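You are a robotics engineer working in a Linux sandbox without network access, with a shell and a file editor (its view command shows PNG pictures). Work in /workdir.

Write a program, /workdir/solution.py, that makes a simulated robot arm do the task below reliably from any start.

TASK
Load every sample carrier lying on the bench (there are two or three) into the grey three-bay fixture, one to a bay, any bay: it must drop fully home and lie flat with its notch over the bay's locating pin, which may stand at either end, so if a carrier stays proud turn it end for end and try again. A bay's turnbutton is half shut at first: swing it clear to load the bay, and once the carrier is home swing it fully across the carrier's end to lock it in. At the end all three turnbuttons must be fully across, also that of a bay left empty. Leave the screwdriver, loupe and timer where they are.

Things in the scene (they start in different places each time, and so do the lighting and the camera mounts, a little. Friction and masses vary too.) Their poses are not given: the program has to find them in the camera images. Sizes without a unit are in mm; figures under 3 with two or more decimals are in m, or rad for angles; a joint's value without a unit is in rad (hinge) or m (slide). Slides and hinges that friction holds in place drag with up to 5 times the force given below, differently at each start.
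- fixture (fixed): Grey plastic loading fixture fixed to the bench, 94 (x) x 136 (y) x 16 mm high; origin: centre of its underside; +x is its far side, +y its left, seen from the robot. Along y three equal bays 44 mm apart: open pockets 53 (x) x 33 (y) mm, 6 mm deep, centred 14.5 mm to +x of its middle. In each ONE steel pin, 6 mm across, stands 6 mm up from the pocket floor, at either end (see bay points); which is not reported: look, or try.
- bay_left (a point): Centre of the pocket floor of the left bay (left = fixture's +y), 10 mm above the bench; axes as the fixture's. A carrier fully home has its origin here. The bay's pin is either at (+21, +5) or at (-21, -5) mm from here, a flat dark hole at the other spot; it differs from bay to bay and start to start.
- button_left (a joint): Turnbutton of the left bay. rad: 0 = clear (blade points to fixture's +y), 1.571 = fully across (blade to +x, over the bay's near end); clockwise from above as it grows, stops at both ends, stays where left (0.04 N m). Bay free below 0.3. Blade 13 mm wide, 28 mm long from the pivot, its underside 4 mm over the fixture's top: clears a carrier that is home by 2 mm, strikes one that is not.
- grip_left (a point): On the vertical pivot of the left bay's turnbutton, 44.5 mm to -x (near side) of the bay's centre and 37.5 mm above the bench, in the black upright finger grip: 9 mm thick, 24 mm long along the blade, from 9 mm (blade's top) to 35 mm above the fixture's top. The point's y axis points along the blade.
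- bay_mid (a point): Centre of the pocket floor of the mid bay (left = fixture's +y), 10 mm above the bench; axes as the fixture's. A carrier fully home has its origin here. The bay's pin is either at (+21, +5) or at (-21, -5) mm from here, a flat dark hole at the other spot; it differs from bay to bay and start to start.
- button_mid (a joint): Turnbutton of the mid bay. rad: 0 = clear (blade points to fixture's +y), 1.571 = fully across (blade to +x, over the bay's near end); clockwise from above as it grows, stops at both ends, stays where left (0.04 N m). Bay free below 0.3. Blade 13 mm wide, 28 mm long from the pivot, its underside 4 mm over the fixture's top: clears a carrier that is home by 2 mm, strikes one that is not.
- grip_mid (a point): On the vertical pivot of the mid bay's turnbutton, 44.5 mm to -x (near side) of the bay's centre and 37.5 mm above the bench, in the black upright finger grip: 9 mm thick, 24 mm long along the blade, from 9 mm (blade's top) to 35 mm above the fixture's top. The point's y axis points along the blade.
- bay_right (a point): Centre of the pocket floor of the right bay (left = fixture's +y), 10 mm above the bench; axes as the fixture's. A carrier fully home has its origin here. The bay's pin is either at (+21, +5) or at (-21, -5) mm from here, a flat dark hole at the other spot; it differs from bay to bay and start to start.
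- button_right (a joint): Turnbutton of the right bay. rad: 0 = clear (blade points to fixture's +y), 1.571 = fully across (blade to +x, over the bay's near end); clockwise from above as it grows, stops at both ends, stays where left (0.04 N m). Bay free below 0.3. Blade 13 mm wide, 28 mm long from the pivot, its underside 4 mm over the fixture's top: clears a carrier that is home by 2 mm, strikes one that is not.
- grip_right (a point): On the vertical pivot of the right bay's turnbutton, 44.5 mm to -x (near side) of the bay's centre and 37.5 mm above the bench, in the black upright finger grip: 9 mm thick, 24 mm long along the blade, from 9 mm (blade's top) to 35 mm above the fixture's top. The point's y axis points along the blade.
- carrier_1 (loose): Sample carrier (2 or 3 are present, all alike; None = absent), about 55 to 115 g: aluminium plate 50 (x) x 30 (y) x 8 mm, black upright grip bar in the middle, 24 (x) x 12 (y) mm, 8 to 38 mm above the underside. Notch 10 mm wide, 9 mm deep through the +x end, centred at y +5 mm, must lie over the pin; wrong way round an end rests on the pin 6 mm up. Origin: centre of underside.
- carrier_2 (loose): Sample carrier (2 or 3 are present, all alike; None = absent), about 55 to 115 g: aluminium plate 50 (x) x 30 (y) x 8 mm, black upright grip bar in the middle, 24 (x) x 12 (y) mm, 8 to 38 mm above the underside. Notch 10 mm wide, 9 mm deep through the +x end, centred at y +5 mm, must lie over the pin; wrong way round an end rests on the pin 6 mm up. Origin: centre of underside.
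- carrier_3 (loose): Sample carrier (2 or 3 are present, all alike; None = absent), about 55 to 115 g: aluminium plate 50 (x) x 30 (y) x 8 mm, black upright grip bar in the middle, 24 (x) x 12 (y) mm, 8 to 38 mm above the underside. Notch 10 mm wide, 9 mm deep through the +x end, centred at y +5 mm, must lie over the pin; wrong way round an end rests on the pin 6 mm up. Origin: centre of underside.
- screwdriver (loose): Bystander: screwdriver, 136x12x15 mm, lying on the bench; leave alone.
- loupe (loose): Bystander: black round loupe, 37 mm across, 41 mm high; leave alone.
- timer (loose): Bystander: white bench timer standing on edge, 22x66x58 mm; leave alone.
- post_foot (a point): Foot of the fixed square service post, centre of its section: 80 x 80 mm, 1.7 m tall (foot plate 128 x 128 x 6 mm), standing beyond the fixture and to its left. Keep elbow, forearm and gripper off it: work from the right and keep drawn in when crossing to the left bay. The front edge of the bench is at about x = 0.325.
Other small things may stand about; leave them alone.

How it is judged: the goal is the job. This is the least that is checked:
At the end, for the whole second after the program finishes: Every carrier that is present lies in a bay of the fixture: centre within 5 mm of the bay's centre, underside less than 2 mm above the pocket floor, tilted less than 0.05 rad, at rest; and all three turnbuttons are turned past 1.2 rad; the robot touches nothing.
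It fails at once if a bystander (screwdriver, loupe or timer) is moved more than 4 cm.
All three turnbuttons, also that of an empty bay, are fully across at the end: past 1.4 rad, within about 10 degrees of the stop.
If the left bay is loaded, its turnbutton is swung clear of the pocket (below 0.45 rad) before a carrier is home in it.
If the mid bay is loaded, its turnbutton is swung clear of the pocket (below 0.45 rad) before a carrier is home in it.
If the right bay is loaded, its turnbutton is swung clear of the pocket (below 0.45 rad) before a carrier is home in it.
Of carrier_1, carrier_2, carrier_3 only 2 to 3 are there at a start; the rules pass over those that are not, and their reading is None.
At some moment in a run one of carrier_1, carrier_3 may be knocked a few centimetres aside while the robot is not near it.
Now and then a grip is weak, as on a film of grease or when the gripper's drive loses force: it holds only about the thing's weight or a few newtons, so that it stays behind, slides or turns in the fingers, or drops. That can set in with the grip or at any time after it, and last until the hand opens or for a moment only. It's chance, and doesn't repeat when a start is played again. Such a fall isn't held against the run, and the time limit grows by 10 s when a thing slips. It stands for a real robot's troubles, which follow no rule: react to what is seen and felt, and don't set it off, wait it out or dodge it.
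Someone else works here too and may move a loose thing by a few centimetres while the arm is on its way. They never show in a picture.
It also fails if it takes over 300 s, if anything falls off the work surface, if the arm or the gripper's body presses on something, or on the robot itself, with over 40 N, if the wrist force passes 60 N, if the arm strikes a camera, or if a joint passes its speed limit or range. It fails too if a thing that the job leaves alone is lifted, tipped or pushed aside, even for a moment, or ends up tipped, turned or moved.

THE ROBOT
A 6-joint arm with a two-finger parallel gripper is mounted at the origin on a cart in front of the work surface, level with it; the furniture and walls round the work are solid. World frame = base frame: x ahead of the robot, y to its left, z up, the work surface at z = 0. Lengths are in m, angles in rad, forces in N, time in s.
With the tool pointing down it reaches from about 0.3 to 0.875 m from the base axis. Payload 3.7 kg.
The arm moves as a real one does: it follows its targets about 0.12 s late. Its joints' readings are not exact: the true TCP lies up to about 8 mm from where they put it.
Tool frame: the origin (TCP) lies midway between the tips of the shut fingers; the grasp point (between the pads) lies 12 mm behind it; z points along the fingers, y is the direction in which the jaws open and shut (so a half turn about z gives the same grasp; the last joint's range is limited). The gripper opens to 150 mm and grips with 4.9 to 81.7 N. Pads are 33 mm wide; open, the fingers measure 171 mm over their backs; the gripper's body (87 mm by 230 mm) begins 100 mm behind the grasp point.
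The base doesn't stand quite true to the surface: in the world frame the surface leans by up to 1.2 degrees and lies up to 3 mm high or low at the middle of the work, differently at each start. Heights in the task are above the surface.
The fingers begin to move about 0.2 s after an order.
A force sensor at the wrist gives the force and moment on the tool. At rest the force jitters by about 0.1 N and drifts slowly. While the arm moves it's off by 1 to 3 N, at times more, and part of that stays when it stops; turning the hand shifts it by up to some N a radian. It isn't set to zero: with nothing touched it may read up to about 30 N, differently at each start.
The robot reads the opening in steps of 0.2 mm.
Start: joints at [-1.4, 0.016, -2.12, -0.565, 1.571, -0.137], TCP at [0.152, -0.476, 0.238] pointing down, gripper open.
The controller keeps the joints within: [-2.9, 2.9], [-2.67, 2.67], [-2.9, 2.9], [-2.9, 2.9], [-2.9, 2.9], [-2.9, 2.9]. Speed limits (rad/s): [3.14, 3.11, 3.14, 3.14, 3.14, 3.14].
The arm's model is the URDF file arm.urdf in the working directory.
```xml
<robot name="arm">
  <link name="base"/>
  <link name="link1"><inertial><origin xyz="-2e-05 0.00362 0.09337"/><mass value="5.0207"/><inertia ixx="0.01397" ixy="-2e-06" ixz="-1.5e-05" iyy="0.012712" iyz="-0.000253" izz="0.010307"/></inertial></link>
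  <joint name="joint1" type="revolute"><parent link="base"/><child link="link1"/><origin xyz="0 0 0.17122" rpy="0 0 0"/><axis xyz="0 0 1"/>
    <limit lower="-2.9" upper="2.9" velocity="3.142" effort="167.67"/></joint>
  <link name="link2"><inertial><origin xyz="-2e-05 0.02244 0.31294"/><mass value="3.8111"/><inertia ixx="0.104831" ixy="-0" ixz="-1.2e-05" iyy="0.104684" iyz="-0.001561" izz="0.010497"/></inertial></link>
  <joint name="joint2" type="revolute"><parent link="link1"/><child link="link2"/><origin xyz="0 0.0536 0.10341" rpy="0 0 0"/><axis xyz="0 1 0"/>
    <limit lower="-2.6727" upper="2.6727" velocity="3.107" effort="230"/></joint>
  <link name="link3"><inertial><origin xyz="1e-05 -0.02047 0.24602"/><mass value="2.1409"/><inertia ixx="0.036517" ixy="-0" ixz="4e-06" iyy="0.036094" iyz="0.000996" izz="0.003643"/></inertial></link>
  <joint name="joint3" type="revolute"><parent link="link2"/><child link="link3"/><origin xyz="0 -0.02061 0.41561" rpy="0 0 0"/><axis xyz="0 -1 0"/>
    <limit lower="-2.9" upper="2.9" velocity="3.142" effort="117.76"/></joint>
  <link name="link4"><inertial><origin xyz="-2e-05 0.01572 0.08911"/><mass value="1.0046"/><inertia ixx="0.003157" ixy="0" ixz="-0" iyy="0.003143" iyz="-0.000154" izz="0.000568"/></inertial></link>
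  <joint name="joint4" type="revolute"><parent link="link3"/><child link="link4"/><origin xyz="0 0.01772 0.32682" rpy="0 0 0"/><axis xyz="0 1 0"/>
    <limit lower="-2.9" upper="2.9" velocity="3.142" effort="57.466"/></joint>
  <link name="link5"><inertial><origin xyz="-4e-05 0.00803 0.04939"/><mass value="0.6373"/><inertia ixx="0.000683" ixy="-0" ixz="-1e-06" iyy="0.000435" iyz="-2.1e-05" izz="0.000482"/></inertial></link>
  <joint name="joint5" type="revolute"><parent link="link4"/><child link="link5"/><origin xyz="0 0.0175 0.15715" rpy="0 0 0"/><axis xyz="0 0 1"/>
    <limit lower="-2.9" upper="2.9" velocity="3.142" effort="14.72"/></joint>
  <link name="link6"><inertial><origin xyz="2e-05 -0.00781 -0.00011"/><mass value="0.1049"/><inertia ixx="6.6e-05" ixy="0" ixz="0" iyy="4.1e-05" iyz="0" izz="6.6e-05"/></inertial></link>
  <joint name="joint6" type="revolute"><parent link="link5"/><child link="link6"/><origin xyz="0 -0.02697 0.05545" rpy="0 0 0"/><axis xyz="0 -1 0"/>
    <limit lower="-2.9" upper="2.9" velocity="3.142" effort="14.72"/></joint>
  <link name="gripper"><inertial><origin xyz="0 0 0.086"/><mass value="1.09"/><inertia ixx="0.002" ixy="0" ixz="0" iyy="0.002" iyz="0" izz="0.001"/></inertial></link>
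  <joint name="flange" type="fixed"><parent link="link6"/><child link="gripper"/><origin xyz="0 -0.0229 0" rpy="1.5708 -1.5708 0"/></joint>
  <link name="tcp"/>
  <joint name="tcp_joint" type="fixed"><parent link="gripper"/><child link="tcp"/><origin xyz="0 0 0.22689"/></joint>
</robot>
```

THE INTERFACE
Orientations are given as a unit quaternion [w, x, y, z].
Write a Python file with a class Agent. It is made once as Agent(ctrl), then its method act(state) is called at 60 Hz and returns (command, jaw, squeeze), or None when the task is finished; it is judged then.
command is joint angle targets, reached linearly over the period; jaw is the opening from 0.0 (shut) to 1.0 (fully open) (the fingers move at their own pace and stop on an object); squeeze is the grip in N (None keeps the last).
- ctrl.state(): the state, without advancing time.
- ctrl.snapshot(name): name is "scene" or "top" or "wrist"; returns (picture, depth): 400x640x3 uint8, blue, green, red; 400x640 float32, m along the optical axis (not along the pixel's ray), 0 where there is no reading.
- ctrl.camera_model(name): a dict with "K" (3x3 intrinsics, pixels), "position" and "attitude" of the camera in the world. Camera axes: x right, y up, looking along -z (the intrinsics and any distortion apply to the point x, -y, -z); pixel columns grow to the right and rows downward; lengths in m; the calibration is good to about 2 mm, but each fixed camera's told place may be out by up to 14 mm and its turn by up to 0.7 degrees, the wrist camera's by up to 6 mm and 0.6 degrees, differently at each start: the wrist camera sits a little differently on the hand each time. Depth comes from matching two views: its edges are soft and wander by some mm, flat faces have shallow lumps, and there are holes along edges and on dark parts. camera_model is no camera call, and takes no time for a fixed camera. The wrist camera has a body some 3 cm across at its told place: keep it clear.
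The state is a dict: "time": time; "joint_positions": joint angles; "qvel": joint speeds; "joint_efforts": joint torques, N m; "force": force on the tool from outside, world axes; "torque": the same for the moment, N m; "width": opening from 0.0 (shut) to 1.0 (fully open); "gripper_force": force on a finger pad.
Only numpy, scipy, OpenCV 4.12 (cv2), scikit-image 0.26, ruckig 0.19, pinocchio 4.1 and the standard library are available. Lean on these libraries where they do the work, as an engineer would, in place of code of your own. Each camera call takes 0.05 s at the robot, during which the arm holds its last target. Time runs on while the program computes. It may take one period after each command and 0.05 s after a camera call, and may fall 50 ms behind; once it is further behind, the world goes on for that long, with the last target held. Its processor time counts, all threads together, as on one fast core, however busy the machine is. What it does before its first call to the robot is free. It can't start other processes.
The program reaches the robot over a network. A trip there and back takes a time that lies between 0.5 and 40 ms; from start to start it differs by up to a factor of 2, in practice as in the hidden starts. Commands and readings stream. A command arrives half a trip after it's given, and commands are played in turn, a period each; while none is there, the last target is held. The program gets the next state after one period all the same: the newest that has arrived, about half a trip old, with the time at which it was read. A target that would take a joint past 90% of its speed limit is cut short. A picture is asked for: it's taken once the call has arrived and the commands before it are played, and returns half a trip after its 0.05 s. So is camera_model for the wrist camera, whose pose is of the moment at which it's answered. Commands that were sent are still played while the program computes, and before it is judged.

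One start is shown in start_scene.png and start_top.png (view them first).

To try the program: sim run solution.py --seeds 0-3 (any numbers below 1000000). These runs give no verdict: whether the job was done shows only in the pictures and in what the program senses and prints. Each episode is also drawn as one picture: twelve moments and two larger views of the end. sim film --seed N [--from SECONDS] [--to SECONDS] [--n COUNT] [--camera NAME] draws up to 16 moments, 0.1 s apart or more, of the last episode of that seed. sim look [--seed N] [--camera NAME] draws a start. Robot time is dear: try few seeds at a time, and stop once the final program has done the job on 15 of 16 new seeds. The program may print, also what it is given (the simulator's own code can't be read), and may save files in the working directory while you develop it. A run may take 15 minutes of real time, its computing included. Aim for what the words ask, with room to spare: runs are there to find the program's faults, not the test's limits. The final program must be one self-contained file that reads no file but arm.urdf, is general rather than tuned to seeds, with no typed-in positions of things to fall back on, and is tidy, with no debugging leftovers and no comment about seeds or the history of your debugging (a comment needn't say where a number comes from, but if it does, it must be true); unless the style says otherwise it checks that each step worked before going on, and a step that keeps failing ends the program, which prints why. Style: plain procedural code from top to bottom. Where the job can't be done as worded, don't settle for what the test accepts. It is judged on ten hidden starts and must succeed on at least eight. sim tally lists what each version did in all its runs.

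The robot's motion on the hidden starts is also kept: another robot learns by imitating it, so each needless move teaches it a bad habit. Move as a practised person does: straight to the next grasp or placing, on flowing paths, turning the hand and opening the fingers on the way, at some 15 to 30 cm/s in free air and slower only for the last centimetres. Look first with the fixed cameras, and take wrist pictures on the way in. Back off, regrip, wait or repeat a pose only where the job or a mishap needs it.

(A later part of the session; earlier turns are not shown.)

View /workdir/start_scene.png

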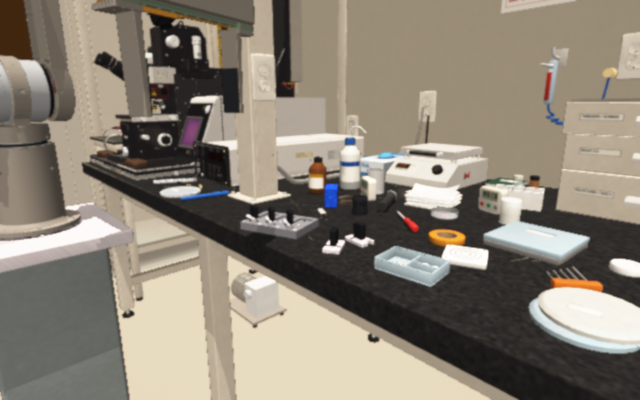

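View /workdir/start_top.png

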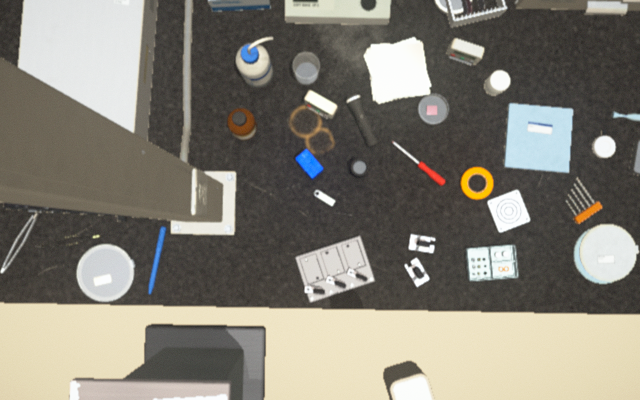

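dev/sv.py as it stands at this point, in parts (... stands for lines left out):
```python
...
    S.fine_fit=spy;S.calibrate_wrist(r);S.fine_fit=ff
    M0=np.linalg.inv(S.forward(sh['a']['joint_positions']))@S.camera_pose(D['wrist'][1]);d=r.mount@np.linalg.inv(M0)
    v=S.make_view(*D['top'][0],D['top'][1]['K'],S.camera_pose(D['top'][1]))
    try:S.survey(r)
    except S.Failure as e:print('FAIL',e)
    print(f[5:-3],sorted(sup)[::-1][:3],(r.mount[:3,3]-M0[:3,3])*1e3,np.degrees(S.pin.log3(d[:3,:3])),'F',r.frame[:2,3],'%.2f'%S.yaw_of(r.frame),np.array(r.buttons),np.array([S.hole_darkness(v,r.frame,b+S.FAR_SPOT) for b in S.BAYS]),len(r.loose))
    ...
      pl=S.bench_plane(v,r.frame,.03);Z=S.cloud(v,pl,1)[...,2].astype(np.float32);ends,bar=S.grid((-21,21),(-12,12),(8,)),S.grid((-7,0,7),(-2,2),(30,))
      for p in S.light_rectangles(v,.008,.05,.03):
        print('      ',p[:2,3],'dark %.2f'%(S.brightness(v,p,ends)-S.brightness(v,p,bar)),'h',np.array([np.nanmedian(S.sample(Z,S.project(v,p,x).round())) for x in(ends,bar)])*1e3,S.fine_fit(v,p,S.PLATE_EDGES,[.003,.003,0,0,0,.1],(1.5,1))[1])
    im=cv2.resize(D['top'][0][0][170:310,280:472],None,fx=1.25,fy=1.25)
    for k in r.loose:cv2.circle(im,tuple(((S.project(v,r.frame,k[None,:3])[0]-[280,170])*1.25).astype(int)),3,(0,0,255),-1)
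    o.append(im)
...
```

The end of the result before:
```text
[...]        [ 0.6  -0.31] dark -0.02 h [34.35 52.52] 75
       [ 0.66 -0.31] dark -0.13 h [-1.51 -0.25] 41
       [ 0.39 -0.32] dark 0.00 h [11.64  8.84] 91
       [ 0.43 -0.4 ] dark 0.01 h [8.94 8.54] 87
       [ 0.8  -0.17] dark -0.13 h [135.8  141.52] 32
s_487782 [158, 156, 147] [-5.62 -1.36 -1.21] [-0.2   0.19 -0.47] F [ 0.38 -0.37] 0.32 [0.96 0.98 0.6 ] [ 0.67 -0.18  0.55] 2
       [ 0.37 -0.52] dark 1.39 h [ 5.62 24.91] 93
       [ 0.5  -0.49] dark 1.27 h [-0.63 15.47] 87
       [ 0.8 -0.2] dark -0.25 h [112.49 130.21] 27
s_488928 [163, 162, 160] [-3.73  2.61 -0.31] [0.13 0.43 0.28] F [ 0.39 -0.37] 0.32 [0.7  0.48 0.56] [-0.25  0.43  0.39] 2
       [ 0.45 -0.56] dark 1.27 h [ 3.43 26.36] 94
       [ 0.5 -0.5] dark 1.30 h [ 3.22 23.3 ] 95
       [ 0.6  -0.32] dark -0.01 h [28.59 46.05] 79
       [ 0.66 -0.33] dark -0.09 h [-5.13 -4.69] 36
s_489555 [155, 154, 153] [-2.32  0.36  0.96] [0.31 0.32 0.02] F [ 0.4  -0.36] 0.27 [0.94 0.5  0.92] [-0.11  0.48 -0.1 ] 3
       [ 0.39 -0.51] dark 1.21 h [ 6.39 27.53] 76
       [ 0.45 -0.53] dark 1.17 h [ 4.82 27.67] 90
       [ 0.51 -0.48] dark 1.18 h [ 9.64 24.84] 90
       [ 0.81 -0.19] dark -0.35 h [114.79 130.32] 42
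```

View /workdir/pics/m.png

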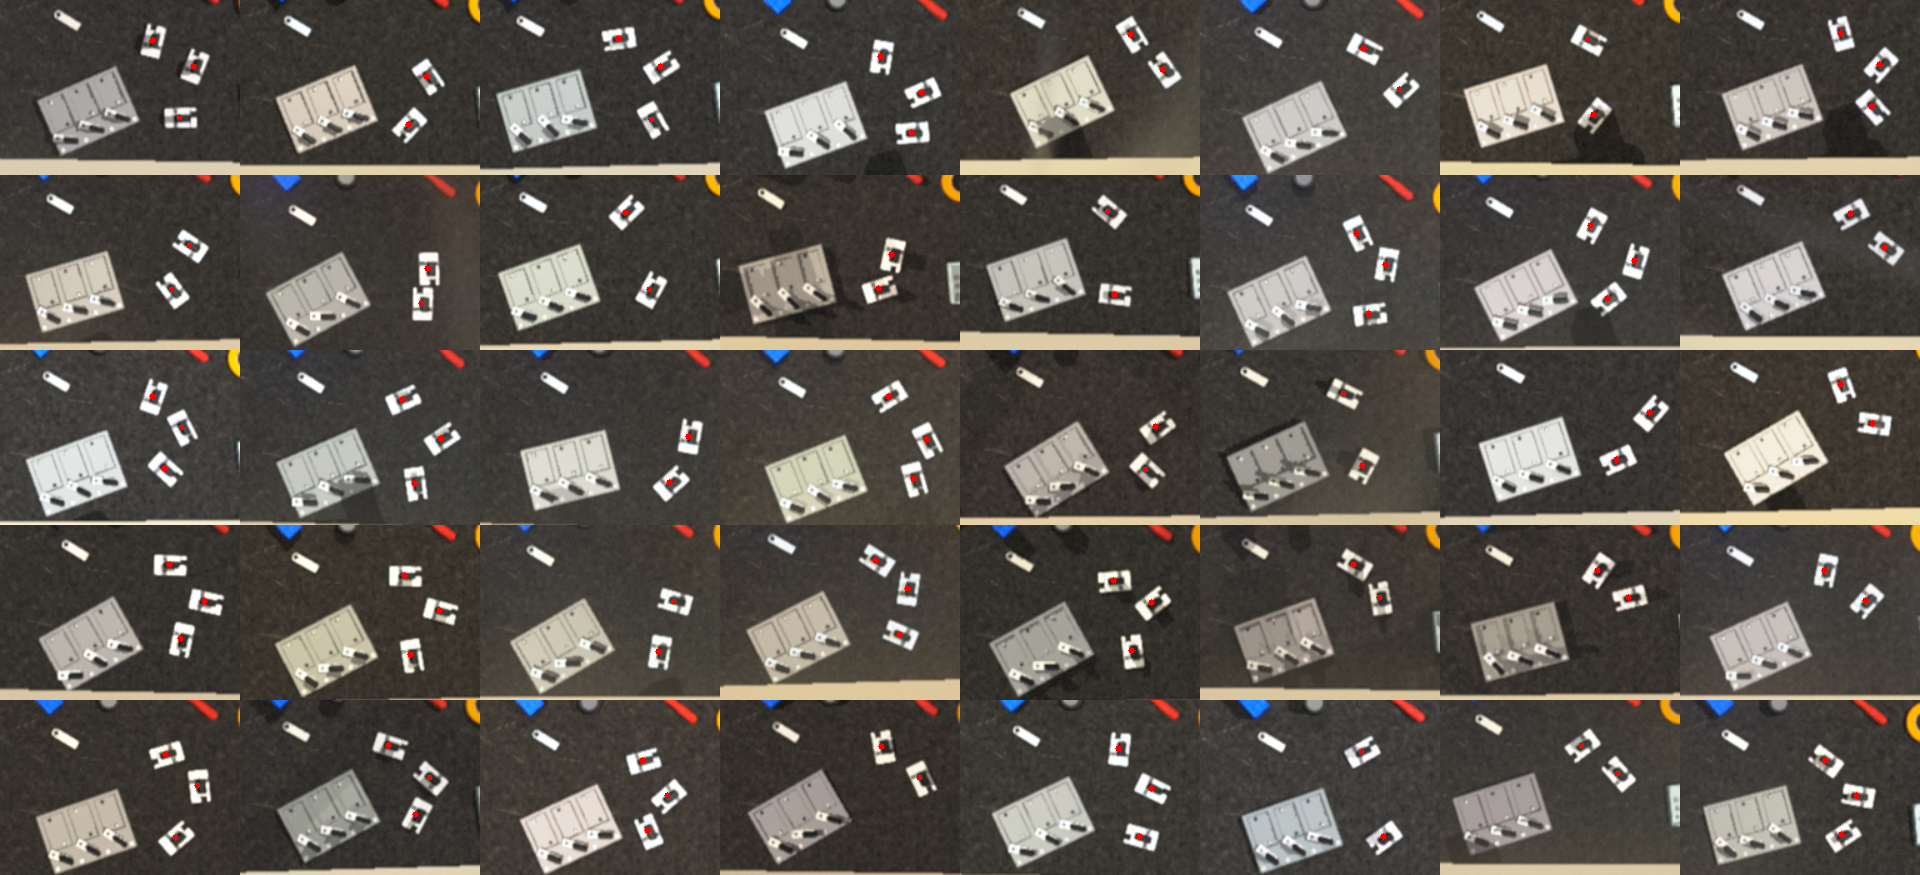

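```bash
cd /workdir; export OMP_NUM_THREADS=1 OPENBLAS_NUM_THREADS=1; python - <<'E'
exec(open('dev/ed.py').read())
block("def height_step","def read_button","")
block("def survey","def locate_fixture",'''def fixture_from_above(view):
    """The light slab of the fixture's size that has three turnbuttons along one side."""
    frames = [pose @ turned((0, 0, 0), side) for pose in light_rectangles(view, FIXTURE_TOP, 136 * MM, 94 * MM)
              for side in (np.pi / 2, -np.pi / 2)]
    frames = [fine_fit(view, frame, FIXTURE_EDGES, [4 * MM] * 2 + [0, 0, 0, 0.05], (3, 1.5))[0] for frame in frames]
    contrasts = [min(read_button(view, frame, bay)[1] for bay in range(3)) for frame in frames]
    if max(contrasts, default=0) < 0.4:
        raise Failure("the fixture is not to be seen from above")
    return frames[np.argmax(contrasts)]


def carriers_from_above(view, frame, points):
    """Carriers' (x, y, z, yaw): low dark spots in a light surround that has the plate's outline."""
    log_grey = cv2.log(view.grey + 10)
    darkness = cv2.GaussianBlur(log_grey, (0, 0), 5) - cv2.GaussianBlur(log_grey, (0, 0), 2)
    ends, bar = grid((-21, 21), (-12, 12), (8,)), grid((-7, 0, 7), (-2, 2), (30,))
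    span = np.arange(-8, 8.1, 2)
    carriers = []
    for row, column in peak_local_max(darkness, min_distance=6, threshold_abs=0.15):
        patch = points[row - 3:row + 4, column - 3:column + 4].reshape(-1, 3)
        patch = patch[np.isfinite(patch[:, 2])]
        if len(patch) == 0:
            continue
        x, y, height = np.median(patch, axis=0)
        if not 8 * MM < height < 45 * MM or over_fixture((x, y), 5 * MM):
            continue
        pose = coarse_fit(view, frame @ rigid((x, y, 0)), PLATE_EDGES[::3], grid(span, span, (0,)), np.arange(0, np.pi, 0.2))
        pose, support = fine_fit(view, pose, PLATE_EDGES, [3 * MM] * 2 + [0, 0, 0, 0.1], (1.5,))
        carrier = place_of(frame, pose)
        print("cand", np.round(carrier, 3), support, round(brightness(view, pose, ends) - brightness(view, pose, bar), 2), round(darkness[row, column], 2), round(height, 3))
        if (support >= 55 and brightness(view, pose, ends) - brightness(view, pose, bar) > 0.55
                and all(np.linalg.norm(carrier[:2] - known[:2]) > 20 * MM for known in carriers)):
            carriers.append(carrier)
    return carriers


def survey(robot):
    """Find the fixture, its turnbuttons and pins, the carriers and the post with the top camera."""
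    model = robot.ctrl.camera_model("top")
    view = make_view(*robot.ctrl.snapshot("top"), model["K"], camera_pose(model))
    robot.frame = fixture_from_above(view)
    robot.buttons = [read_button(view, robot.frame, bay)[0] for bay in range(3)]
    robot.pin_is_far = [hole_darkness(view, robot.frame, bay + FAR_SPOT) < 0.2 for bay in BAYS]

    points = cloud(view, bench_plane(view, robot.frame, 30 * MM), 1)
    robot.loose = carriers_from_above(view, robot.frame, points)
    if len(robot.loose) not in (2, 3):
        raise Failure(f"{len(robot.loose)} carriers seen from above instead of two or three")
    tall = apply(robot.frame, points[::3, ::3].reshape(-1, 3))
    robot.post = tall[(tall[:, 0] > BENCH_EDGE) & (tall[:, 2] > 0.3) & (tall[:, 2] < 0.6), :2]


''')
rep("from scipy.optimize import least_squares, linear_sum_assignment","from scipy.optimize import least_squares, linear_sum_assignment\nfrom skimage.feature import peak_local_max")
rep("def apply(",'''def place_of(frame, pose):
    """A pose as (x, y, z, yaw) in a frame."""
    local = np.linalg.inv(frame) @ pose
    return np.r_[local[:3, 3], yaw_of(local)]


def over_fixture(point, margin):
    return np.all(np.abs(point[:2]) < FIXTURE_HALF_SIZE + margin)


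def apply(''')
rep("FIXTURE_TOP = 16","BENCH_EDGE = 0.325\nFIXTURE_HALF_SIZE = np.array([47, 68]) * MM\nFIXTURE_TOP = 16")
rep("np.all(np.abs(bar[:2]) < (65 * MM, 86 * MM))","over_fixture(bar, 20 * MM)")
rep("""    pose = np.linalg.inv(robot.frame) @ pose
    return np.r_[pose[:3, 3], yaw_of(pose)] if""","""    return place_of(robot.frame, pose) if""")
rep("""    aim_height(robot, point, height, speed)
    swinging = False""","""    check_post(robot, point)
    aim_height(robot, point, height, speed)
    swinging = False""")
rep("def travel(",'''def check_post(robot, point):
    """Refuse a point if the arm, reaching out to it from the base, would come near the post."""
    reach = apply(robot.frame, point)[:2]
    nearest = np.clip(robot.post @ reach / (reach @ reach), 0, 1)[:, None] * reach
    if np.any(np.linalg.norm(robot.post - nearest, axis=1) < POST_CLEARANCE):
        raise Failure("the next move would bring the arm too near the post")


def travel(''')
rep("TRIES = 5\n","POST_CLEARANCE = 130 * MM\nTRIES = 5\n")
save()
E
sed -i "s/^    im=cv2.resize(D/    rc=S.apply(r.frame,S.BAYS[0]+[.02,0,0])[:2];print('post',len(r.post),np.linalg.norm(r.post-np.clip(r.post@rc\/(rc@rc),0,1)[:,None]*rc,axis=1).min().round(3),'t',round(time.process_time()-t,2))\n    im=cv2.resize(D/; s/^    try:S.survey/    t=time.process_time()\n    try:S.survey/" dev/sv.py; python dev/sv.py > /tmp/o; grep cand /tmp/o | awk '{print $(NF-3),$(NF-2),$(NF-1),$NF}' | sort -n | tr '\n' ';'; echo; grep -e FAIL -e post /tmp/o | tr '\n' ';'; grep ^s_ /tmp/o | awk '{printf "%s",$NF}'
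```

```text
7 -0.28 0.29 0.01;7 0.33 0.27 0.01;8 0.86 0.31 0.008;9 -0.12 0.18 0.038;9 -0.27 0.24 0.01;9 -0.29 0.27 0.014;9 0.12 0.28 0.041;9 0.13 0.2 0.009;9 0.24 0.24 0.01;9 0.42 0.23 0.011;10 -0.16 0.19 0.022;10 -0.33 0.16 0.013;10 -0.38 0.33 0.013;10 -0.52 0.26 0.009;10 0.06 0.16 0.017;10 0.07 0.15 0.015;10 0.36 0.21 0.025;10 0.45 0.23 0.009;10 0.91 0.29 0.018;11 -0.18 0.22 0.013;11 -0.26 0.2 0.011;11 -0.27 0.33 0.015;11 -0.32 0.3 0.011;11 -0.36 0.22 0.009;11 0.04 0.23 0.011;11 0.07 0.16 0.022;11 0.08 0.16 0.022;11 0.08 0.23 0.03;11 0.27 0.2 0.01;11 0.38 0.32 0.014;12 -0.09 0.26 0.009;12 -0.15 0.22 0.013;12 -0.16 0.2 0.01;12 -0.2 0.22 0.01;12 -0.23 0.36 0.014;12 -0.24 0.21 0.011;12 -0.35 0.38 0.009;12 0.04 0.26 0.031;12 0.27 0.37 0.009;12 0.5 0.3 0.012;12 0.67 0.31 0.008;12 0.9 0.31 0.018;13 -0.14 0.27 0.041;13 -0.18 0.22 0.009;13 -0.22 0.22 0.009;13 -0.25 0.21 0.008;13 -0.31 0.35 0.01;13 -0.4 0.2 0.012;13 -0.49 0.21 0.015;13 0.02 0.21 0.012;13 0.03 0.26 0.029;13 0.09 0.15 0.024;13 0.12 0.28 0.012;13 0.18 0.26 0.008;13 0.19 0.31 0.036;13 0.21 0.16 0.01;13 0.38 0.26 0.011;13 0.47 0.27 0.011;13 0.54 0.23 0.014;13 0.62 0.22 0.014;13 0.64 0.21 0.014;13 0.65 0.27 0.01;13 0.66 0.29 0.015;14 -0.05 0.28 0.038;14 -0.06 0.16 0.019;14 -0.13 0.17 0.009;14 -0.21 0.15 0.008;14 -0.38 0.23 0.008;14 -0.5 0.27 0.012;14 0.01 0.15 0.018;14 0.01 0.2 0.014;14 0.11 0.16 0.016;14 0.12 0.25 0.012;14 0.32 0.25 0.009;14 0.32 0.29 0.01;14 0.32 0.3 0.012;14 0.46 0.37 0.015;14 0.7 0.32 0.008;14 0.71 0.27 0.01;15 -0.02 0.15 0.018;15 -0.08 0.16 0.024;15 -0.15 0.15 0.025;15 -0.19 0.22 0.016;15 -0.22 0.16 0.011;15 -0.31 0.22 0.016;15 -0.52 0.28 0.008;15 0.07 0.3 0.009;15 0.09 0.16 0.024;15 0.17 0.21 0.029;15 0.57 0.27 0.014;15 0.67 0.38 0.014;15 0.78 0.3 0.009;15 0.97 0.24 0.012;16 -0.02 0.15 0.01;16 -0.16 0.25 0.031;16 -0.21 0.18 0.01;16 -0.24 0.24 0.012;16 -0.42 0.21 0.009;16 -0.46 0.27 0.011;16 -0.49 0.31 0.04;16 -0.63 0.24 0.011;16 -0.98 0.23 0.009;16 -1.03 0.26 0.01;16 -1.42 0.25 0.011;16 0.03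 0.31 0.011;16 0.09 0.17 0.02;16 0.12 0.31 0.009;16 0.18 0.39 0.019;16 0.29 0.28 0.009;16 0.32 0.18 0.009;16 0.97 0.38 0.01;17 -0.15 0.16 0.009;17 -0.16 0.18 0.012;17 -0.17 0.22 0.023;17 -0.3 0.26 0.009;17 -0.36 0.26 0.009;17 -0.59 0.19 0.011;17 -0.6 0.26 0.029;17 0.02 0.24 0.01;17 0.05 0.18 0.009;17 0.05 0.27 0.011;17 0.07 0.16 0.018;17 0.08 0.15 0.015;17 0.08 0.15 0.025;17 0.12 0.18 0.015;17 0.12 0.24 0.008;17 0.14 0.15 0.021;17 0.19 0.23 0.041;17 0.29 0.22 0.008;17 0.38 0.27 0.01;17 0.47 0.28 0.009;17 0.57 0.31 0.013;17 0.62 0.31 0.027;17 0.66 0.4 0.011;17 0.68 0.32 0.012;17 0.73 0.3 0.015;17 0.73 0.31 0.026;17 0.74 0.3 0.012;17 0.8 0.25 0.015;17 0.81 0.27 0.018;17 0.83 0.27 0.012;17 0.84 0.32 0.012;17 1.09 0.21 0.012;18 -0.02 0.19 0.013;18 -0.07 0.19 0.01;18 -0.08 0.38 0.017;18 -0.09 0.29 0.009;18 -0.12 0.16 0.008;18 -0.23 0.25 0.041;18 -0.25 0.22 0.01;18 -0.3 0.34 0.009;18 -0.32 0.27 0.01;18 -0.41 0.17 0.017;18 -0.51 0.33 0.009;18 -0.85 0.21 0.01;18 -1.17 0.26 0.011;18 0.03 0.27 0.008;18 0.08 0.15 0.017;18 0.08 0.15 0.022;18 0.08 0.16 0.022;18 0.09 0.17 0.032;18 0.11 0.16 0.016;18 0.12 0.16 0.021;18 0.2 0.29 0.011;18 0.21 0.2 0.017;18 0.29 0.17 0.02;18 0.33 0.23 0.01;18 0.39 0.3 0.008;18 0.4 0.44 0.012;18 0.45 0.29 0.009;18 0.53 0.26 0.02;18 0.53 0.31 0.009;18 0.55 0.34 0.025;18 0.63 0.21 0.014;18 0.68 0.24 0.01;18 0.71 0.18 0.013;18 0.78 0.29 0.014;18 0.82 0.2 0.014;18 0.82 0.29 0.023;18 0.92 0.34 0.013;19 -0.01 0.16 0.012;19 -0.03 0.18 0.01;19 -0.05 0.24 0.008;19 -0.09 0.19 0.008;19 -0.11 0.24 0.009;19 -0.14 0.24 0.039;19 -0.15 0.22 0.009;19 -0.16 0.26 0.009;19 -0.16 0.27 0.034;19 -0.21 0.15 0.016;19 -0.21 0.21 0.01;19 -0.22 0.15 0.009;19 -0.23 0.19 0.011;19 -0.26 0.27 0.008;19 -0.28 0.29 0.014;19 -0.29 0.27 0.01;19 -0.45 0.29 0.022;19 -0.46 0.25 0.016;19 -0.93 0.23 0.018;19 0.08 0.24 0.011;19 0.1 0.27 0.013;19 0.1 0.32 0.012;19 0.11 0.16 0.015;19 0.11 0.16 0.03;19 0.12 0.24 0.019;19 0.14 0.15 0.016;19 0.15 0.3 0.009;19 0.21 0.24 0.023;19 0.25 0.21 0.015;19 0.26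 0.31 0.009;19 0.32 0.16 0.011;19 0.36 0.25 0.012;19 0.5 0.21 0.013;19 0.52 0.38 0.028;19 0.57 0.24 0.01;19 0.64 0.29 0.018;19 0.65 0.26 0.009;19 0.65 0.28 0.009;19 0.71 0.26 0.02;19 0.74 0.32 0.02;19 0.75 0.24 0.016;19 0.89 0.32 0.011;19 0.94 0.3 0.009;19 0.96 0.3 0.01;19 0.97 0.29 0.02;20 -0.0 0.16 0.022;20 -0.03 0.27 0.019;20 -0.1 0.28 0.009;20 -0.13 0.19 0.018;20 -0.14 0.28 0.043;20 -0.15 0.21 0.009;20 -0.15 0.3 0.028;20 -0.22 0.24 0.01;20 -0.38 0.22 0.037;20 -0.39 0.28 0.022;20 -0.48 0.22 0.025;20 -0.55 0.25 0.011;20 -0.65 0.17 0.011;20 -0.67 0.3 0.008;20 -0.88 0.23 0.008;20 0.09 0.22 0.023;20 0.2 0.19 0.033;20 0.24 0.24 0.009;20 0.28 0.2 0.013;20 0.33 0.33 0.014;20 0.39 0.44 0.011;20 0.4 0.28 0.008;20 0.91 0.25 0.016;20 1.08 0.18 0.008;20 1.46 0.19 0.019;21 -0.06 0.22 0.029;21 -0.1 0.17 0.009;21 -0.11 0.17 0.014;21 -0.12 0.22 0.031;21 -0.12 0.27 0.008;21 -0.13 0.16 0.012;21 -0.13 0.25 0.014;21 -0.15 0.2 0.011;21 -0.23 0.21 0.023;21 -0.24 0.2 0.013;21 -0.27 0.27 0.011;21 -0.27 0.29 0.008;21 -0.28 0.23 0.014;21 -0.29 0.21 0.009;21 -0.3 0.33 0.009;21 -0.35 0.17 0.01;21 -0.4 0.24 0.014;21 -0.63 0.29 0.009;21 0.0 0.2 0.011;21 0.01 0.24 0.017;21 0.03 0.16 0.011;21 0.04 0.22 0.008;21 0.08 0.16 0.034;21 0.15 0.27 0.012;21 0.41 0.27 0.009;21 0.77 0.26 0.011;21 0.82 0.29 0.019;21 0.93 0.32 0.011;22 -0.05 0.15 0.009;22 -0.06 0.23 0.009;22 -0.06 0.27 0.023;22 -0.06 0.35 0.026;22 -0.07 0.23 0.01;22 -0.13 0.22 0.01;22 -0.15 0.15 0.01;22 -0.15 0.21 0.033;22 -0.23 0.34 0.044;22 -0.27 0.29 0.01;22 -0.3 0.25 0.031;22 -0.32 0.22 0.011;22 -0.36 0.3 0.014;22 -0.37 0.29 0.008;22 -0.41 0.2 0.012;22 -0.52 0.18 0.008;22 -0.52 0.22 0.02;22 -0.72 0.22 0.015;22 -0.72 0.28 0.012;22 -0.85 0.23 0.023;22 0.0 0.27 0.021;22 0.02 0.2 0.01;22 0.03 0.18 0.01;22 0.06 0.2 0.022;22 0.06 0.3 0.009;22 0.08 0.15 0.019;22 0.1 0.22 0.039;22 0.16 0.36 0.01;22 0.41 0.38 0.042;22 0.5 0.24 0.016;22 0.5 0.29 0.011;22 0.66 0.29 0.012;22 0.68 0.23 0.015;22 0.83 0.26 0.009;22 0.88 0.3 0.008;22 0.89 0.28 0.01;23 -0.06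 0.2 0.01;23 -0.09 0.3 0.009;23 -0.1 0.28 0.01;23 -0.2 0.22 0.008;23 -0.21 0.18 0.013;23 -0.22 0.16 0.01;23 -0.24 0.26 0.008;23 -0.55 0.22 0.012;23 -0.68 0.2 0.028;23 -0.68 0.27 0.009;23 0.0 0.19 0.014;23 0.01 0.24 0.013;23 0.03 0.18 0.013;23 0.04 0.25 0.012;23 0.06 0.3 0.019;23 0.07 0.16 0.016;23 0.09 0.15 0.01;23 0.09 0.28 0.02;23 0.11 0.18 0.042;23 0.12 0.22 0.043;23 0.14 0.24 0.009;23 0.15 0.45 0.026;23 0.18 0.3 0.026;23 0.2 0.16 0.012;23 0.2 0.23 0.04;23 0.2 0.28 0.01;23 0.2 0.42 0.011;23 0.26 0.19 0.02;23 0.27 0.31 0.017;23 0.39 0.2 0.018;23 0.48 0.25 0.009;23 0.59 0.23 0.009;23 0.61 0.2 0.013;23 0.62 0.25 0.021;23 0.63 0.34 0.029;23 0.98 0.29 0.015;23 0.99 0.29 0.014;24 -0.02 0.15 0.011;24 -0.03 0.19 0.009;24 -0.08 0.19 0.009;24 -0.11 0.18 0.008;24 -0.12 0.16 0.008;24 -0.13 0.16 0.018;24 -0.14 0.15 0.024;24 -0.14 0.16 0.01;24 -0.15 0.3 0.037;24 -0.22 0.2 0.009;24 -0.24 0.16 0.021;24 -0.27 0.25 0.022;24 -0.3 0.3 0.013;24 -0.31 0.27 0.035;24 -0.46 0.19 0.008;24 -0.47 0.18 0.013;24 -0.57 0.26 0.008;24 -0.62 0.24 0.012;24 -0.62 0.29 0.039;24 -0.65 0.2 0.008;24 -1.04 0.24 0.016;24 0.02 0.28 0.04;24 0.08 0.15 0.016;24 0.08 0.15 0.017;24 0.08 0.22 0.009;24 0.13 0.24 0.041;24 0.18 0.19 0.01;24 0.34 0.33 0.011;24 0.6 0.29 0.011;24 0.71 0.31 0.015;24 0.73 0.3 0.014;25 -0.01 0.3 0.028;25 -0.02 0.21 0.012;25 -0.02 0.22 0.042;25 -0.05 0.18 0.008;25 -0.06 0.16 0.009;25 -0.06 0.36 0.022;25 -0.13 0.17 0.013;25 -0.14 0.29 0.019;25 -0.21 0.16 0.009;25 -0.3 0.26 0.009;25 -0.34 0.19 0.011;25 -0.42 0.18 0.018;25 -1.09 0.25 0.011;25 0.01 0.16 0.009;25 0.01 0.33 0.009;25 0.02 0.17 0.02;25 0.03 0.17 0.018;25 0.03 0.31 0.01;25 0.08 0.15 0.024;25 0.12 0.3 0.013;25 0.14 0.16 0.014;25 0.15 0.27 0.013;25 0.19 0.26 0.011;25 0.21 0.15 0.026;25 0.29 0.18 0.012;25 0.34 0.38 0.04;25 0.36 0.18 0.012;25 0.41 0.24 0.02;25 0.56 0.23 0.009;25 0.66 0.27 0.018;25 0.75 0.36 0.013;25 0.81 0.29 0.009;26 -0.04 0.25 0.014;26 -0.1 0.18 0.013;26 -0.18 0.21 0.01;26 -0.18 0.26 0.009;26 -0.19 0.21 0.008;26 -0.24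 0.24 0.011;26 -0.3 0.3 0.011;26 -0.32 0.18 0.012;26 -0.43 0.19 0.009;26 -0.44 0.17 0.012;26 -0.44 0.18 0.012;26 -0.44 0.25 0.012;26 -0.49 0.15 0.009;26 -0.5 0.24 0.008;26 -0.56 0.25 0.021;26 -0.85 0.24 0.015;26 -0.87 0.16 0.013;26 0.01 0.33 0.01;26 0.04 0.26 0.01;26 0.09 0.17 0.009;26 0.09 0.29 0.021;26 0.1 0.21 0.015;26 0.12 0.15 0.01;26 0.12 0.31 0.014;26 0.13 0.25 0.024;26 0.17 0.18 0.026;26 0.18 0.18 0.014;26 0.19 0.16 0.013;26 0.22 0.15 0.015;26 0.22 0.35 0.023;26 0.3 0.29 0.015;26 0.33 0.16 0.009;26 0.38 0.2 0.032;26 0.43 0.21 0.008;26 0.45 0.26 0.014;26 0.48 0.29 0.011;26 0.49 0.2 0.012;26 0.7 0.41 0.009;26 0.75 0.32 0.008;26 0.96 0.27 0.009;27 -0.0 0.3 0.018;27 -0.02 0.18 0.009;27 -0.02 0.23 0.038;27 -0.11 0.17 0.01;27 -0.14 0.23 0.036;27 -0.14 0.29 0.015;27 -0.15 0.28 0.022;27 -0.18 0.18 0.01;27 -0.25 0.3 0.01;27 -0.3 0.2 0.014;27 -0.35 0.17 0.028;27 -0.36 0.22 0.021;27 -0.47 0.33 0.009;27 -0.5 0.18 0.01;27 -0.54 0.2 0.011;27 -0.6 0.33 0.012;27 -0.63 0.22 0.009;27 -0.64 0.23 0.012;27 -1.16 0.28 0.008;27 0.0 0.24 0.027;27 0.0 0.28 0.021;27 0.02 0.29 0.03;27 0.03 0.25 0.018;27 0.05 0.16 0.01;27 0.06 0.15 0.024;27 0.07 0.23 0.019;27 0.09 0.18 0.009;27 0.09 0.29 0.018;27 0.14 0.19 0.031;27 0.15 0.33 0.009;27 0.19 0.41 0.041;27 0.21 0.16 0.02;27 0.22 0.17 0.038;27 0.22 0.19 0.01;27 0.23 0.19 0.01;27 0.24 0.17 0.028;27 0.26 0.16 0.01;27 0.26 0.23 0.008;27 0.28 0.22 0.008;27 0.39 0.23 0.012;27 0.43 0.24 0.008;27 0.47 0.5 0.009;27 0.63 0.31 0.012;27 0.86 0.34 0.008;27 0.94 0.52 0.01;28 -0.01 0.22 0.01;28 -0.05 0.22 0.024;28 -0.06 0.17 0.008;28 -0.14 0.25 0.013;28 -0.2 0.23 0.014;28 -0.25 0.18 0.017;28 -0.29 0.15 0.013;28 -0.36 0.19 0.01;28 -0.38 0.23 0.023;28 -0.41 0.16 0.009;28 -0.56 0.2 0.013;28 -0.57 0.17 0.01;28 -0.59 0.19 0.013;28 -0.95 0.18 0.009;28 0.01 0.22 0.01;28 0.02 0.16 0.042;28 0.03 0.31 0.04;28 0.09 0.17 0.013;28 0.18 0.23 0.008;28 0.19 0.24 0.011;28 0.2 0.15 0.009;28 0.2 0.19 0.011;28 0.2 0.28 0.019;28 0.22 0.21 0.034;28 0.23 0.22 0.018;28 0.25 0.31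 0.038;28 0.25 0.38 0.016;28 0.27 0.21 0.033;28 0.31 0.16 0.01;28 0.38 0.21 0.009;28 0.39 0.22 0.009;28 0.46 0.34 0.016;28 0.49 0.22 0.012;28 0.59 0.25 0.01;28 0.76 0.25 0.009;29 -0.04 0.27 0.012;29 -0.04 0.38 0.021;29 -0.07 0.26 0.021;29 -0.15 0.29 0.015;29 -0.29 0.15 0.01;29 -0.38 0.22 0.01;29 -0.42 0.17 0.008;29 -0.5 0.37 0.033;29 -0.52 0.27 0.01;29 -0.63 0.2 0.009;29 -0.65 0.16 0.02;29 -0.77 0.16 0.01;29 -0.88 0.25 0.008;29 -0.93 0.18 0.023;29 0.01 0.19 0.01;29 0.03 0.34 0.022;29 0.07 0.35 0.026;29 0.15 0.38 0.012;29 0.17 0.3 0.009;29 0.2 0.19 0.014;29 0.2 0.21 0.014;29 0.21 0.25 0.029;29 0.24 0.22 0.017;29 0.27 0.33 0.009;29 0.28 0.18 0.016;29 0.58 0.32 0.012;29 0.71 0.3 0.01;30 -0.03 0.17 0.016;30 -0.09 0.33 0.012;30 -0.13 0.23 0.01;30 -0.13 0.33 0.012;30 -0.21 0.16 0.013;30 -0.23 0.26 0.019;30 -0.26 0.22 0.008;30 -0.27 0.27 0.021;30 -0.44 0.23 0.014;30 -0.45 0.26 0.04;30 -0.46 0.16 0.014;30 -0.57 0.25 0.028;30 -0.6 0.2 0.008;30 0.03 0.19 0.008;30 0.04 0.16 0.024;30 0.05 0.25 0.034;30 0.07 0.37 0.033;30 0.1 0.19 0.012;30 0.1 0.2 0.026;30 0.13 0.17 0.013;30 0.16 0.35 0.016;30 0.17 0.22 0.016;30 0.21 0.21 0.01;30 0.21 0.25 0.013;30 0.31 0.23 0.019;30 0.41 0.16 0.022;30 0.45 0.21 0.009;30 0.48 0.2 0.012;30 0.49 0.2 0.01;30 0.5 0.21 0.022;30 0.53 0.22 0.015;30 0.6 0.22 0.015;30 0.75 0.38 0.011;30 0.8 0.23 0.041;30 1.08 0.32 0.009;31 -0.01 0.22 0.027;31 -0.11 0.17 0.015;31 -0.12 0.26 0.011;31 -0.15 0.16 0.008;31 -0.15 0.18 0.012;31 -0.16 0.28 0.009;31 -0.17 0.16 0.009;31 -0.19 0.22 0.029;31 -0.19 0.28 0.02;31 -0.2 0.19 0.01;31 -0.2 0.29 0.009;31 -0.24 0.34 0.029;31 -0.26 0.37 0.013;31 -0.3 0.29 0.011;31 -0.45 0.21 0.009;31 -0.45 0.37 0.012;31 -0.57 0.19 0.014;31 -0.63 0.27 0.028;31 -0.65 0.18 0.011;31 0.02 0.24 0.013;31 0.05 0.32 0.01;31 0.07 0.2 0.01;31 0.1 0.15 0.008;31 0.13 0.16 0.009;31 0.16 0.31 0.01;31 0.19 0.28 0.01;31 0.19 0.32 0.012;31 0.2 0.34 0.009;31 0.23 0.28 0.016;31 0.32 0.17 0.015;31 0.33 0.16 0.01;31 0.37 0.15 0.022;31 0.53 0.28 0.03;31 0.56 0.17 0.012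;31 0.66 0.29 0.011;32 -0.02 0.29 0.01;32 -0.03 0.21 0.012;32 -0.07 0.24 0.026;32 -0.09 0.27 0.014;32 -0.1 0.2 0.015;32 -0.11 0.16 0.009;32 -0.12 0.15 0.009;32 -0.15 0.29 0.009;32 -0.16 0.17 0.009;32 -0.16 0.2 0.01;32 -0.2 0.16 0.012;32 -0.21 0.21 0.009;32 -0.22 0.33 0.016;32 -0.23 0.3 0.025;32 -0.24 0.2 0.017;32 -0.31 0.26 0.012;32 -0.38 0.21 0.022;32 -0.38 0.29 0.015;32 -0.54 0.2 0.014;32 -0.62 0.36 0.011;32 -0.9 0.15 0.01;32 -1.75 0.16 0.013;32 0.05 0.26 0.024;32 0.07 0.29 0.016;32 0.09 0.17 0.02;32 0.11 0.17 0.01;32 0.12 0.3 0.012;32 0.13 0.22 0.01;32 0.17 0.25 0.031;32 0.37 0.16 0.016;32 0.4 0.23 0.012;32 0.44 0.24 0.012;32 0.56 0.33 0.027;32 0.6 0.21 0.008;32 0.6 0.23 0.02;32 0.61 0.22 0.011;32 0.65 0.27 0.017;32 0.85 0.3 0.009;33 -0.0 0.21 0.017;33 -0.01 0.2 0.04;33 -0.06 0.18 0.011;33 -0.08 0.19 0.011;33 -0.13 0.32 0.009;33 -0.13 0.37 0.015;33 -0.15 0.22 0.008;33 -0.16 0.3 0.024;33 -0.26 0.15 0.022;33 -0.28 0.16 0.024;33 -0.31 0.24 0.019;33 -0.41 0.19 0.009;33 -0.43 0.22 0.025;33 -0.45 0.24 0.016;33 -0.49 0.17 0.009;33 -0.77 0.19 0.019;33 0.0 0.24 0.014;33 0.07 0.32 0.023;33 0.11 0.17 0.02;33 0.11 0.28 0.008;33 0.14 0.26 0.015;33 0.15 0.23 0.013;33 0.16 0.29 0.018;33 0.19 0.19 0.009;33 0.2 0.22 0.011;33 0.21 0.19 0.014;33 0.22 0.19 0.009;33 0.26 0.21 0.012;33 0.28 0.2 0.017;33 0.31 0.16 0.011;33 0.37 0.22 0.023;33 0.39 0.24 0.018;33 0.39 0.36 0.02;33 0.65 0.31 0.011;33 0.67 0.22 0.011;33 0.79 0.41 0.011;33 0.96 0.27 0.01;33 1.08 0.3 0.01;34 -0.05 0.24 0.008;34 -0.05 0.3 0.009;34 -0.05 0.34 0.01;34 -0.11 0.15 0.014;34 -0.12 0.26 0.043;34 -0.12 0.29 0.044;34 -0.14 0.29 0.008;34 -0.2 0.23 0.01;34 -0.24 0.23 0.016;34 -0.26 0.16 0.009;34 -0.31 0.15 0.01;34 -0.33 0.19 0.033;34 -0.45 0.19 0.035;34 -0.53 0.18 0.013;34 -0.6 0.25 0.036;34 -0.9 0.17 0.009;34 0.0 0.21 0.037;34 0.09 0.24 0.012;34 0.12 0.22 0.008;34 0.16 0.24 0.034;34 0.18 0.18 0.014;34 0.21 0.32 0.014;34 0.23 0.3 0.01;34 0.24 0.26 0.02;34 0.3 0.21 0.01;34 0.34 0.37 0.018;34 0.36 0.21 0.02;34 0.38 0.23 0.021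;34 0.48 0.23 0.012;34 0.53 0.28 0.012;34 0.82 0.3 0.011;35 -0.03 0.27 0.01;35 -0.06 0.19 0.019;35 -0.12 0.34 0.039;35 -0.13 0.2 0.017;35 -0.22 0.19 0.017;35 -0.27 0.34 0.008;35 -0.41 0.22 0.013;35 -0.46 0.25 0.012;35 -0.65 0.17 0.01;35 -0.73 0.21 0.022;35 0.04 0.18 0.01;35 0.05 0.2 0.008;35 0.1 0.17 0.019;35 0.16 0.22 0.014;35 0.16 0.22 0.027;35 0.19 0.22 0.01;35 0.2 0.27 0.019;35 0.21 0.33 0.011;35 0.33 0.35 0.015;35 0.34 0.18 0.029;35 0.34 0.2 0.013;35 0.35 0.25 0.033;35 0.36 0.16 0.02;35 0.39 0.16 0.01;35 0.57 0.31 0.009;35 0.67 0.34 0.013;35 0.69 0.34 0.021;36 -0.04 0.26 0.018;36 -0.07 0.2 0.011;36 -0.08 0.22 0.01;36 -0.09 0.19 0.014;36 -0.18 0.27 0.025;36 -0.19 0.15 0.018;36 -0.19 0.16 0.017;36 -0.23 0.34 0.028;36 -0.24 0.27 0.036;36 -0.27 0.16 0.01;36 -0.27 0.25 0.016;36 -0.28 0.19 0.012;36 -0.3 0.24 0.011;36 -0.33 0.17 0.011;36 -0.33 0.23 0.029;36 -0.35 0.24 0.014;36 -0.63 0.31 0.031;36 -0.65 0.18 0.013;36 0.03 0.23 0.03;36 0.03 0.25 0.011;36 0.04 0.17 0.031;36 0.06 0.3 0.017;36 0.09 0.19 0.01;36 0.09 0.21 0.009;36 0.2 0.2 0.013;36 0.21 0.21 0.008;36 0.21 0.39 0.025;36 0.23 0.28 0.013;36 0.24 0.22 0.012;36 0.28 0.17 0.015;36 0.38 0.31 0.029;36 0.47 0.19 0.011;36 0.57 0.22 0.013;36 0.58 0.38 0.032;36 0.62 0.21 0.014;36 0.62 0.37 0.01;36 0.78 0.44 0.01;37 -0.01 0.24 0.029;37 -0.11 0.17 0.017;37 -0.21 0.16 0.011;37 -0.23 0.29 0.044;37 -0.26 0.22 0.017;37 -0.32 0.23 0.017;37 -0.41 0.33 0.012;37 -0.45 0.23 0.024;37 -0.6 0.19 0.009;37 -0.74 0.18 0.012;37 -1.2 0.26 0.027;37 0.0 0.23 0.013;37 0.09 0.18 0.016;37 0.1 0.33 0.019;37 0.11 0.23 0.014;37 0.17 0.33 0.023;37 0.2 0.29 0.016;37 0.28 0.22 0.01;37 0.33 0.23 0.009;37 0.34 0.3 0.019;37 0.38 0.2 0.022;37 0.42 0.25 0.009;37 0.48 0.19 0.008;37 0.71 0.23 0.01;37 0.71 0.31 0.016;38 -0.13 0.25 0.01;38 -0.15 0.25 0.032;38 -0.16 0.2 0.014;38 -0.16 0.39 0.02;38 -0.26 0.24 0.02;38 -0.3 0.2 0.01;38 -0.31 0.23 0.017;38 -0.41 0.25 0.029;38 -0.46 0.2 0.009;38 -0.48 0.26 0.01;38 -0.57 0.26 0.009;38 0.07 0.19 0.012;38 0.07 0.22 0.01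;38 0.18 0.2 0.02;38 0.23 0.24 0.011;38 0.27 0.2 0.009;38 0.29 0.21 0.009;38 0.3 0.18 0.014;38 0.36 0.21 0.016;38 0.39 0.22 0.029;38 0.45 0.25 0.017;39 -0.0 0.36 0.017;39 -0.03 0.18 0.011;39 -0.08 0.2 0.012;39 -0.19 0.2 0.01;39 -0.19 0.22 0.038;39 -0.21 0.15 0.018;39 -0.25 0.22 0.016;39 -0.29 0.24 0.022;39 -0.34 0.27 0.01;39 -0.36 0.18 0.009;39 -0.4 0.17 0.009;39 -0.4 0.18 0.011;39 -0.45 0.2 0.024;39 -0.45 0.31 0.02;39 -0.5 0.21 0.009;39 -0.93 0.17 0.014;39 0.12 0.19 0.008;39 0.12 0.41 0.021;39 0.17 0.2 0.01;39 0.58 0.17 0.008;39 0.59 0.34 0.018;39 0.67 0.36 0.032;40 -0.15 0.17 0.019;40 -0.16 0.26 0.012;40 -0.22 0.18 0.008;40 -0.26 0.15 0.017;40 -0.27 0.15 0.01;40 -0.34 0.15 0.008;40 -0.56 0.17 0.012;40 0.0 0.25 0.012;40 0.01 0.35 0.042;40 0.2 0.17 0.009;40 0.22 0.21 0.012;40 0.24 0.22 0.012;40 0.34 0.21 0.02;40 0.37 0.27 0.013;40 0.44 0.19 0.028;40 0.64 0.34 0.009;41 -0.1 0.21 0.01;41 -0.15 0.2 0.011;41 -0.27 0.34 0.011;41 -0.27 0.41 0.012;41 -0.4 0.42 0.022;41 -0.41 0.18 0.03;41 -0.44 0.28 0.011;41 0.01 0.17 0.011;41 0.02 0.18 0.01;41 0.03 0.22 0.009;41 0.09 0.15 0.01;41 0.13 0.31 0.012;41 0.21 0.18 0.012;41 0.23 0.17 0.012;41 0.24 0.32 0.014;41 0.28 0.18 0.011;41 0.32 0.25 0.021;41 0.49 0.28 0.015;42 -0.2 0.22 0.014;42 -0.22 0.21 0.011;42 -0.39 0.2 0.01;42 -0.41 0.27 0.012;42 -0.43 0.23 0.023;42 -0.52 0.17 0.008;42 0.28 0.22 0.018;42 0.36 0.24 0.014;43 -0.02 0.36 0.021;43 -0.14 0.29 0.03;43 -0.16 0.22 0.044;43 -0.28 0.24 0.021;43 -0.3 0.2 0.015;43 -0.35 0.37 0.025;43 0.1 0.21 0.009;43 0.18 0.31 0.013;43 0.26 0.16 0.008;43 0.26 0.34 0.014;43 0.43 0.19 0.009;43 0.45 0.29 0.022;43 0.67 0.33 0.022;44 -0.09 0.15 0.009;44 -0.16 0.2 0.015;44 -0.23 0.2 0.014;44 -0.28 0.23 0.039;44 -0.31 0.3 0.012;44 -0.33 0.33 0.017;44 -0.37 0.17 0.012;44 -0.4 0.2 0.016;44 0.2 0.16 0.016;44 0.27 0.2 0.008;45 -0.06 0.16 0.019;45 -0.12 0.34 0.042;45 -0.18 0.15 0.037;45 -0.28 0.2 0.035;45 0.21 0.16 0.022;45 0.21 0.27 0.015;45 0.39 0.25 0.02;46 -0.17 0.25 0.035;46 -0.32 0.21 0.015;46 0.16 0.24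 0.027;46 0.58 0.35 0.01;47 -0.04 0.17 0.02;47 -0.31 0.16 0.02;47 -0.31 0.3 0.011;47 -0.34 0.18 0.013;47 -0.39 0.24 0.009;47 -0.39 0.32 0.012;47 0.12 0.19 0.013;47 0.24 0.17 0.013;48 -0.07 0.23 0.027;48 -0.23 0.27 0.044;48 -0.27 0.17 0.02;48 -0.27 0.29 0.01;48 0.48 0.28 0.011;48 0.5 0.15 0.008;49 -0.29 0.18 0.008;49 -0.36 0.19 0.017;49 0.64 0.3 0.027;50 -0.05 0.16 0.011;50 -0.44 0.18 0.009;50 0.1 0.18 0.009;50 0.14 0.18 0.017;50 0.49 0.22 0.025;51 -0.13 0.15 0.01;51 -0.35 0.23 0.033;51 -0.35 0.32 0.013;51 0.12 0.16 0.012;52 -0.26 0.17 0.018;52 0.5 0.15 0.01;52 1.26 0.43 0.026;53 0.07 0.33 0.028;53 0.11 0.35 0.02;53 0.16 0.35 0.022;53 0.18 0.15 0.016;53 0.45 0.25 0.017;54 -0.39 0.2 0.011;55 -0.12 0.34 0.017;56 0.4 0.2 0.008;56 0.6 0.26 0.026;57 -0.09 0.17 0.017;57 0.3 0.24 0.01;57 0.47 0.26 0.023;58 0.26 0.26 0.012;60 1.09 0.41 0.021;66 -0.13 0.22 0.012;70 1.46 0.5 0.017;71 1.42 0.53 0.03;72 0.93 0.31 0.022;72 1.02 0.35 0.024;73 1.18 0.43 0.02;73 1.32 0.5 0.025;73 1.71 0.58 0.022;74 1.09 0.4 0.022;74 1.59 0.57 0.02;75 1.34 0.46 0.023;76 1.15 0.38 0.023;76 1.24 0.48 0.03;77 1.42 0.53 0.019;78 1.46 0.48 0.024;79 1.2 0.53 0.02;79 1.31 0.53 0.024;80 1.16 0.37 0.025;80 1.3 0.45 0.023;80 1.32 0.45 0.023;81 0.99 0.41 0.018;81 1.15 0.45 0.023;82 1.15 0.43 0.028;82 1.62 0.62 0.02;84 1.39 0.59 0.025;84 1.6 0.52 0.02;85 1.21 0.42 0.021;85 1.39 0.49 0.018;86 1.06 0.36 0.021;86 1.22 0.45 0.024;86 1.23 0.46 0.021;86 1.29 0.46 0.022;87 1.03 0.35 0.028;87 1.44 0.48 0.023;87 1.5 0.55 0.022;87 1.54 0.52 0.018;88 1.17 0.38 0.021;88 1.22 0.47 0.027;88 1.23 0.45 0.024;88 1.52 0.61 0.027;89 1.14 0.46 0.026;89 1.24 0.49 0.025;89 1.44 0.49 0.023;90 1.13 0.41 0.019;90 1.18 0.37 0.024;90 1.18 0.38 0.023;90 1.19 0.42 0.027;90 1.24 0.42 0.023;90 1.24 0.47 0.021;90 1.3 0.49 0.031;90 1.37 0.51 0.023;91 1.08 0.36 0.021;91 1.13 0.42 0.02;91 1.15 0.38 0.017;91 1.23 0.46 0.024;91 1.28 0.47 0.017;91 1.34 0.47 0.023;91 1.46 0.54 0.022;92 0.98 0.38 0.024;92 1.1 0.4 0.025;92 1.11 0.42 0.023;92 1.14 0.37 0.014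;92 1.19 0.4 0.021;92 1.2 0.45 0.024;92 1.37 0.59 0.028;92 1.53 0.61 0.023;92 1.58 0.54 0.018;93 1.19 0.42 0.023;93 1.22 0.43 0.024;93 1.22 0.44 0.023;93 1.32 0.46 0.016;93 1.33 0.47 0.019;93 1.62 0.57 0.027;94 0.84 0.36 0.024;94 1.02 0.39 0.014;94 1.07 0.35 0.028;94 1.12 0.33 0.021;94 1.13 0.37 0.02;94 1.19 0.41 0.013;94 1.2 0.41 0.028;94 1.23 0.42 0.024;94 1.25 0.44 0.023;94 1.26 0.45 0.022;94 1.35 0.53 0.025;94 1.38 0.48 0.022;94 1.41 0.49 0.023;94 1.45 0.54 0.024;95 1.37 0.48 0.023;95 1.64 0.55 0.021;96 0.99 0.34 0.021;
post 291 0.189 t 0.64;post 272 0.193 t 0.59;post 345 0.17 t 0.5;post 310 0.184 t 0.64;post 322 0.188 t 0.52;post 360 0.193 t 0.53;post 307 0.187 t 0.56;post 320 0.18 t 0.52;post 303 0.177 t 0.47;post 337 0.178 t 0.38;post 316 0.174 t 0.42;post 285 0.184 t 0.49;post 278 0.19 t 0.53;post 363 0.188 t 0.53;post 320 0.194 t 0.42;post 263 0.187 t 0.65;post 311 0.188 t 0.45;post 272 0.185 t 0.59;post 368 0.177 t 0.41;post 313 0.193 t 0.48;post 289 0.197 t 0.51;post 254 0.192 t 0.48;post 365 0.177 t 0.44;post 260 0.2 t 0.47;post 321 0.191 t 0.51;post 295 0.187 t 0.55;post 285 0.193 t 0.44;post 304 0.182 t 0.45;post 327 0.186 t 0.37;post 270 0.197 t 0.33;post 271 0.183 t 0.49;post 295 0.19 t 0.38;post 303 0.19 t 0.55;post 276 0.197 t 0.42;post 262 0.197 t 0.53;post 253 0.184 t 0.49;FAIL 4 carriers seen from above instead of two or three;3233222322222332332322223223322233324
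Traceback (most recent call last):
  File "/workdir/dev/sv.py", line 18, in <module>
    rc=S.apply(r.frame,S.BAYS[0]+[.02,0,0])[:2];print('post',len(r.post),np.linalg.norm(r.post-np.clip(r.post@rc/(rc@rc),0,1)[:,None]*rc,axis=1).min().round(3),'t',round(time.process_time()-t,2))
                                                                 ^^^^^^
AttributeError: 'types.SimpleNamespace' object has no attribute 'post'
```

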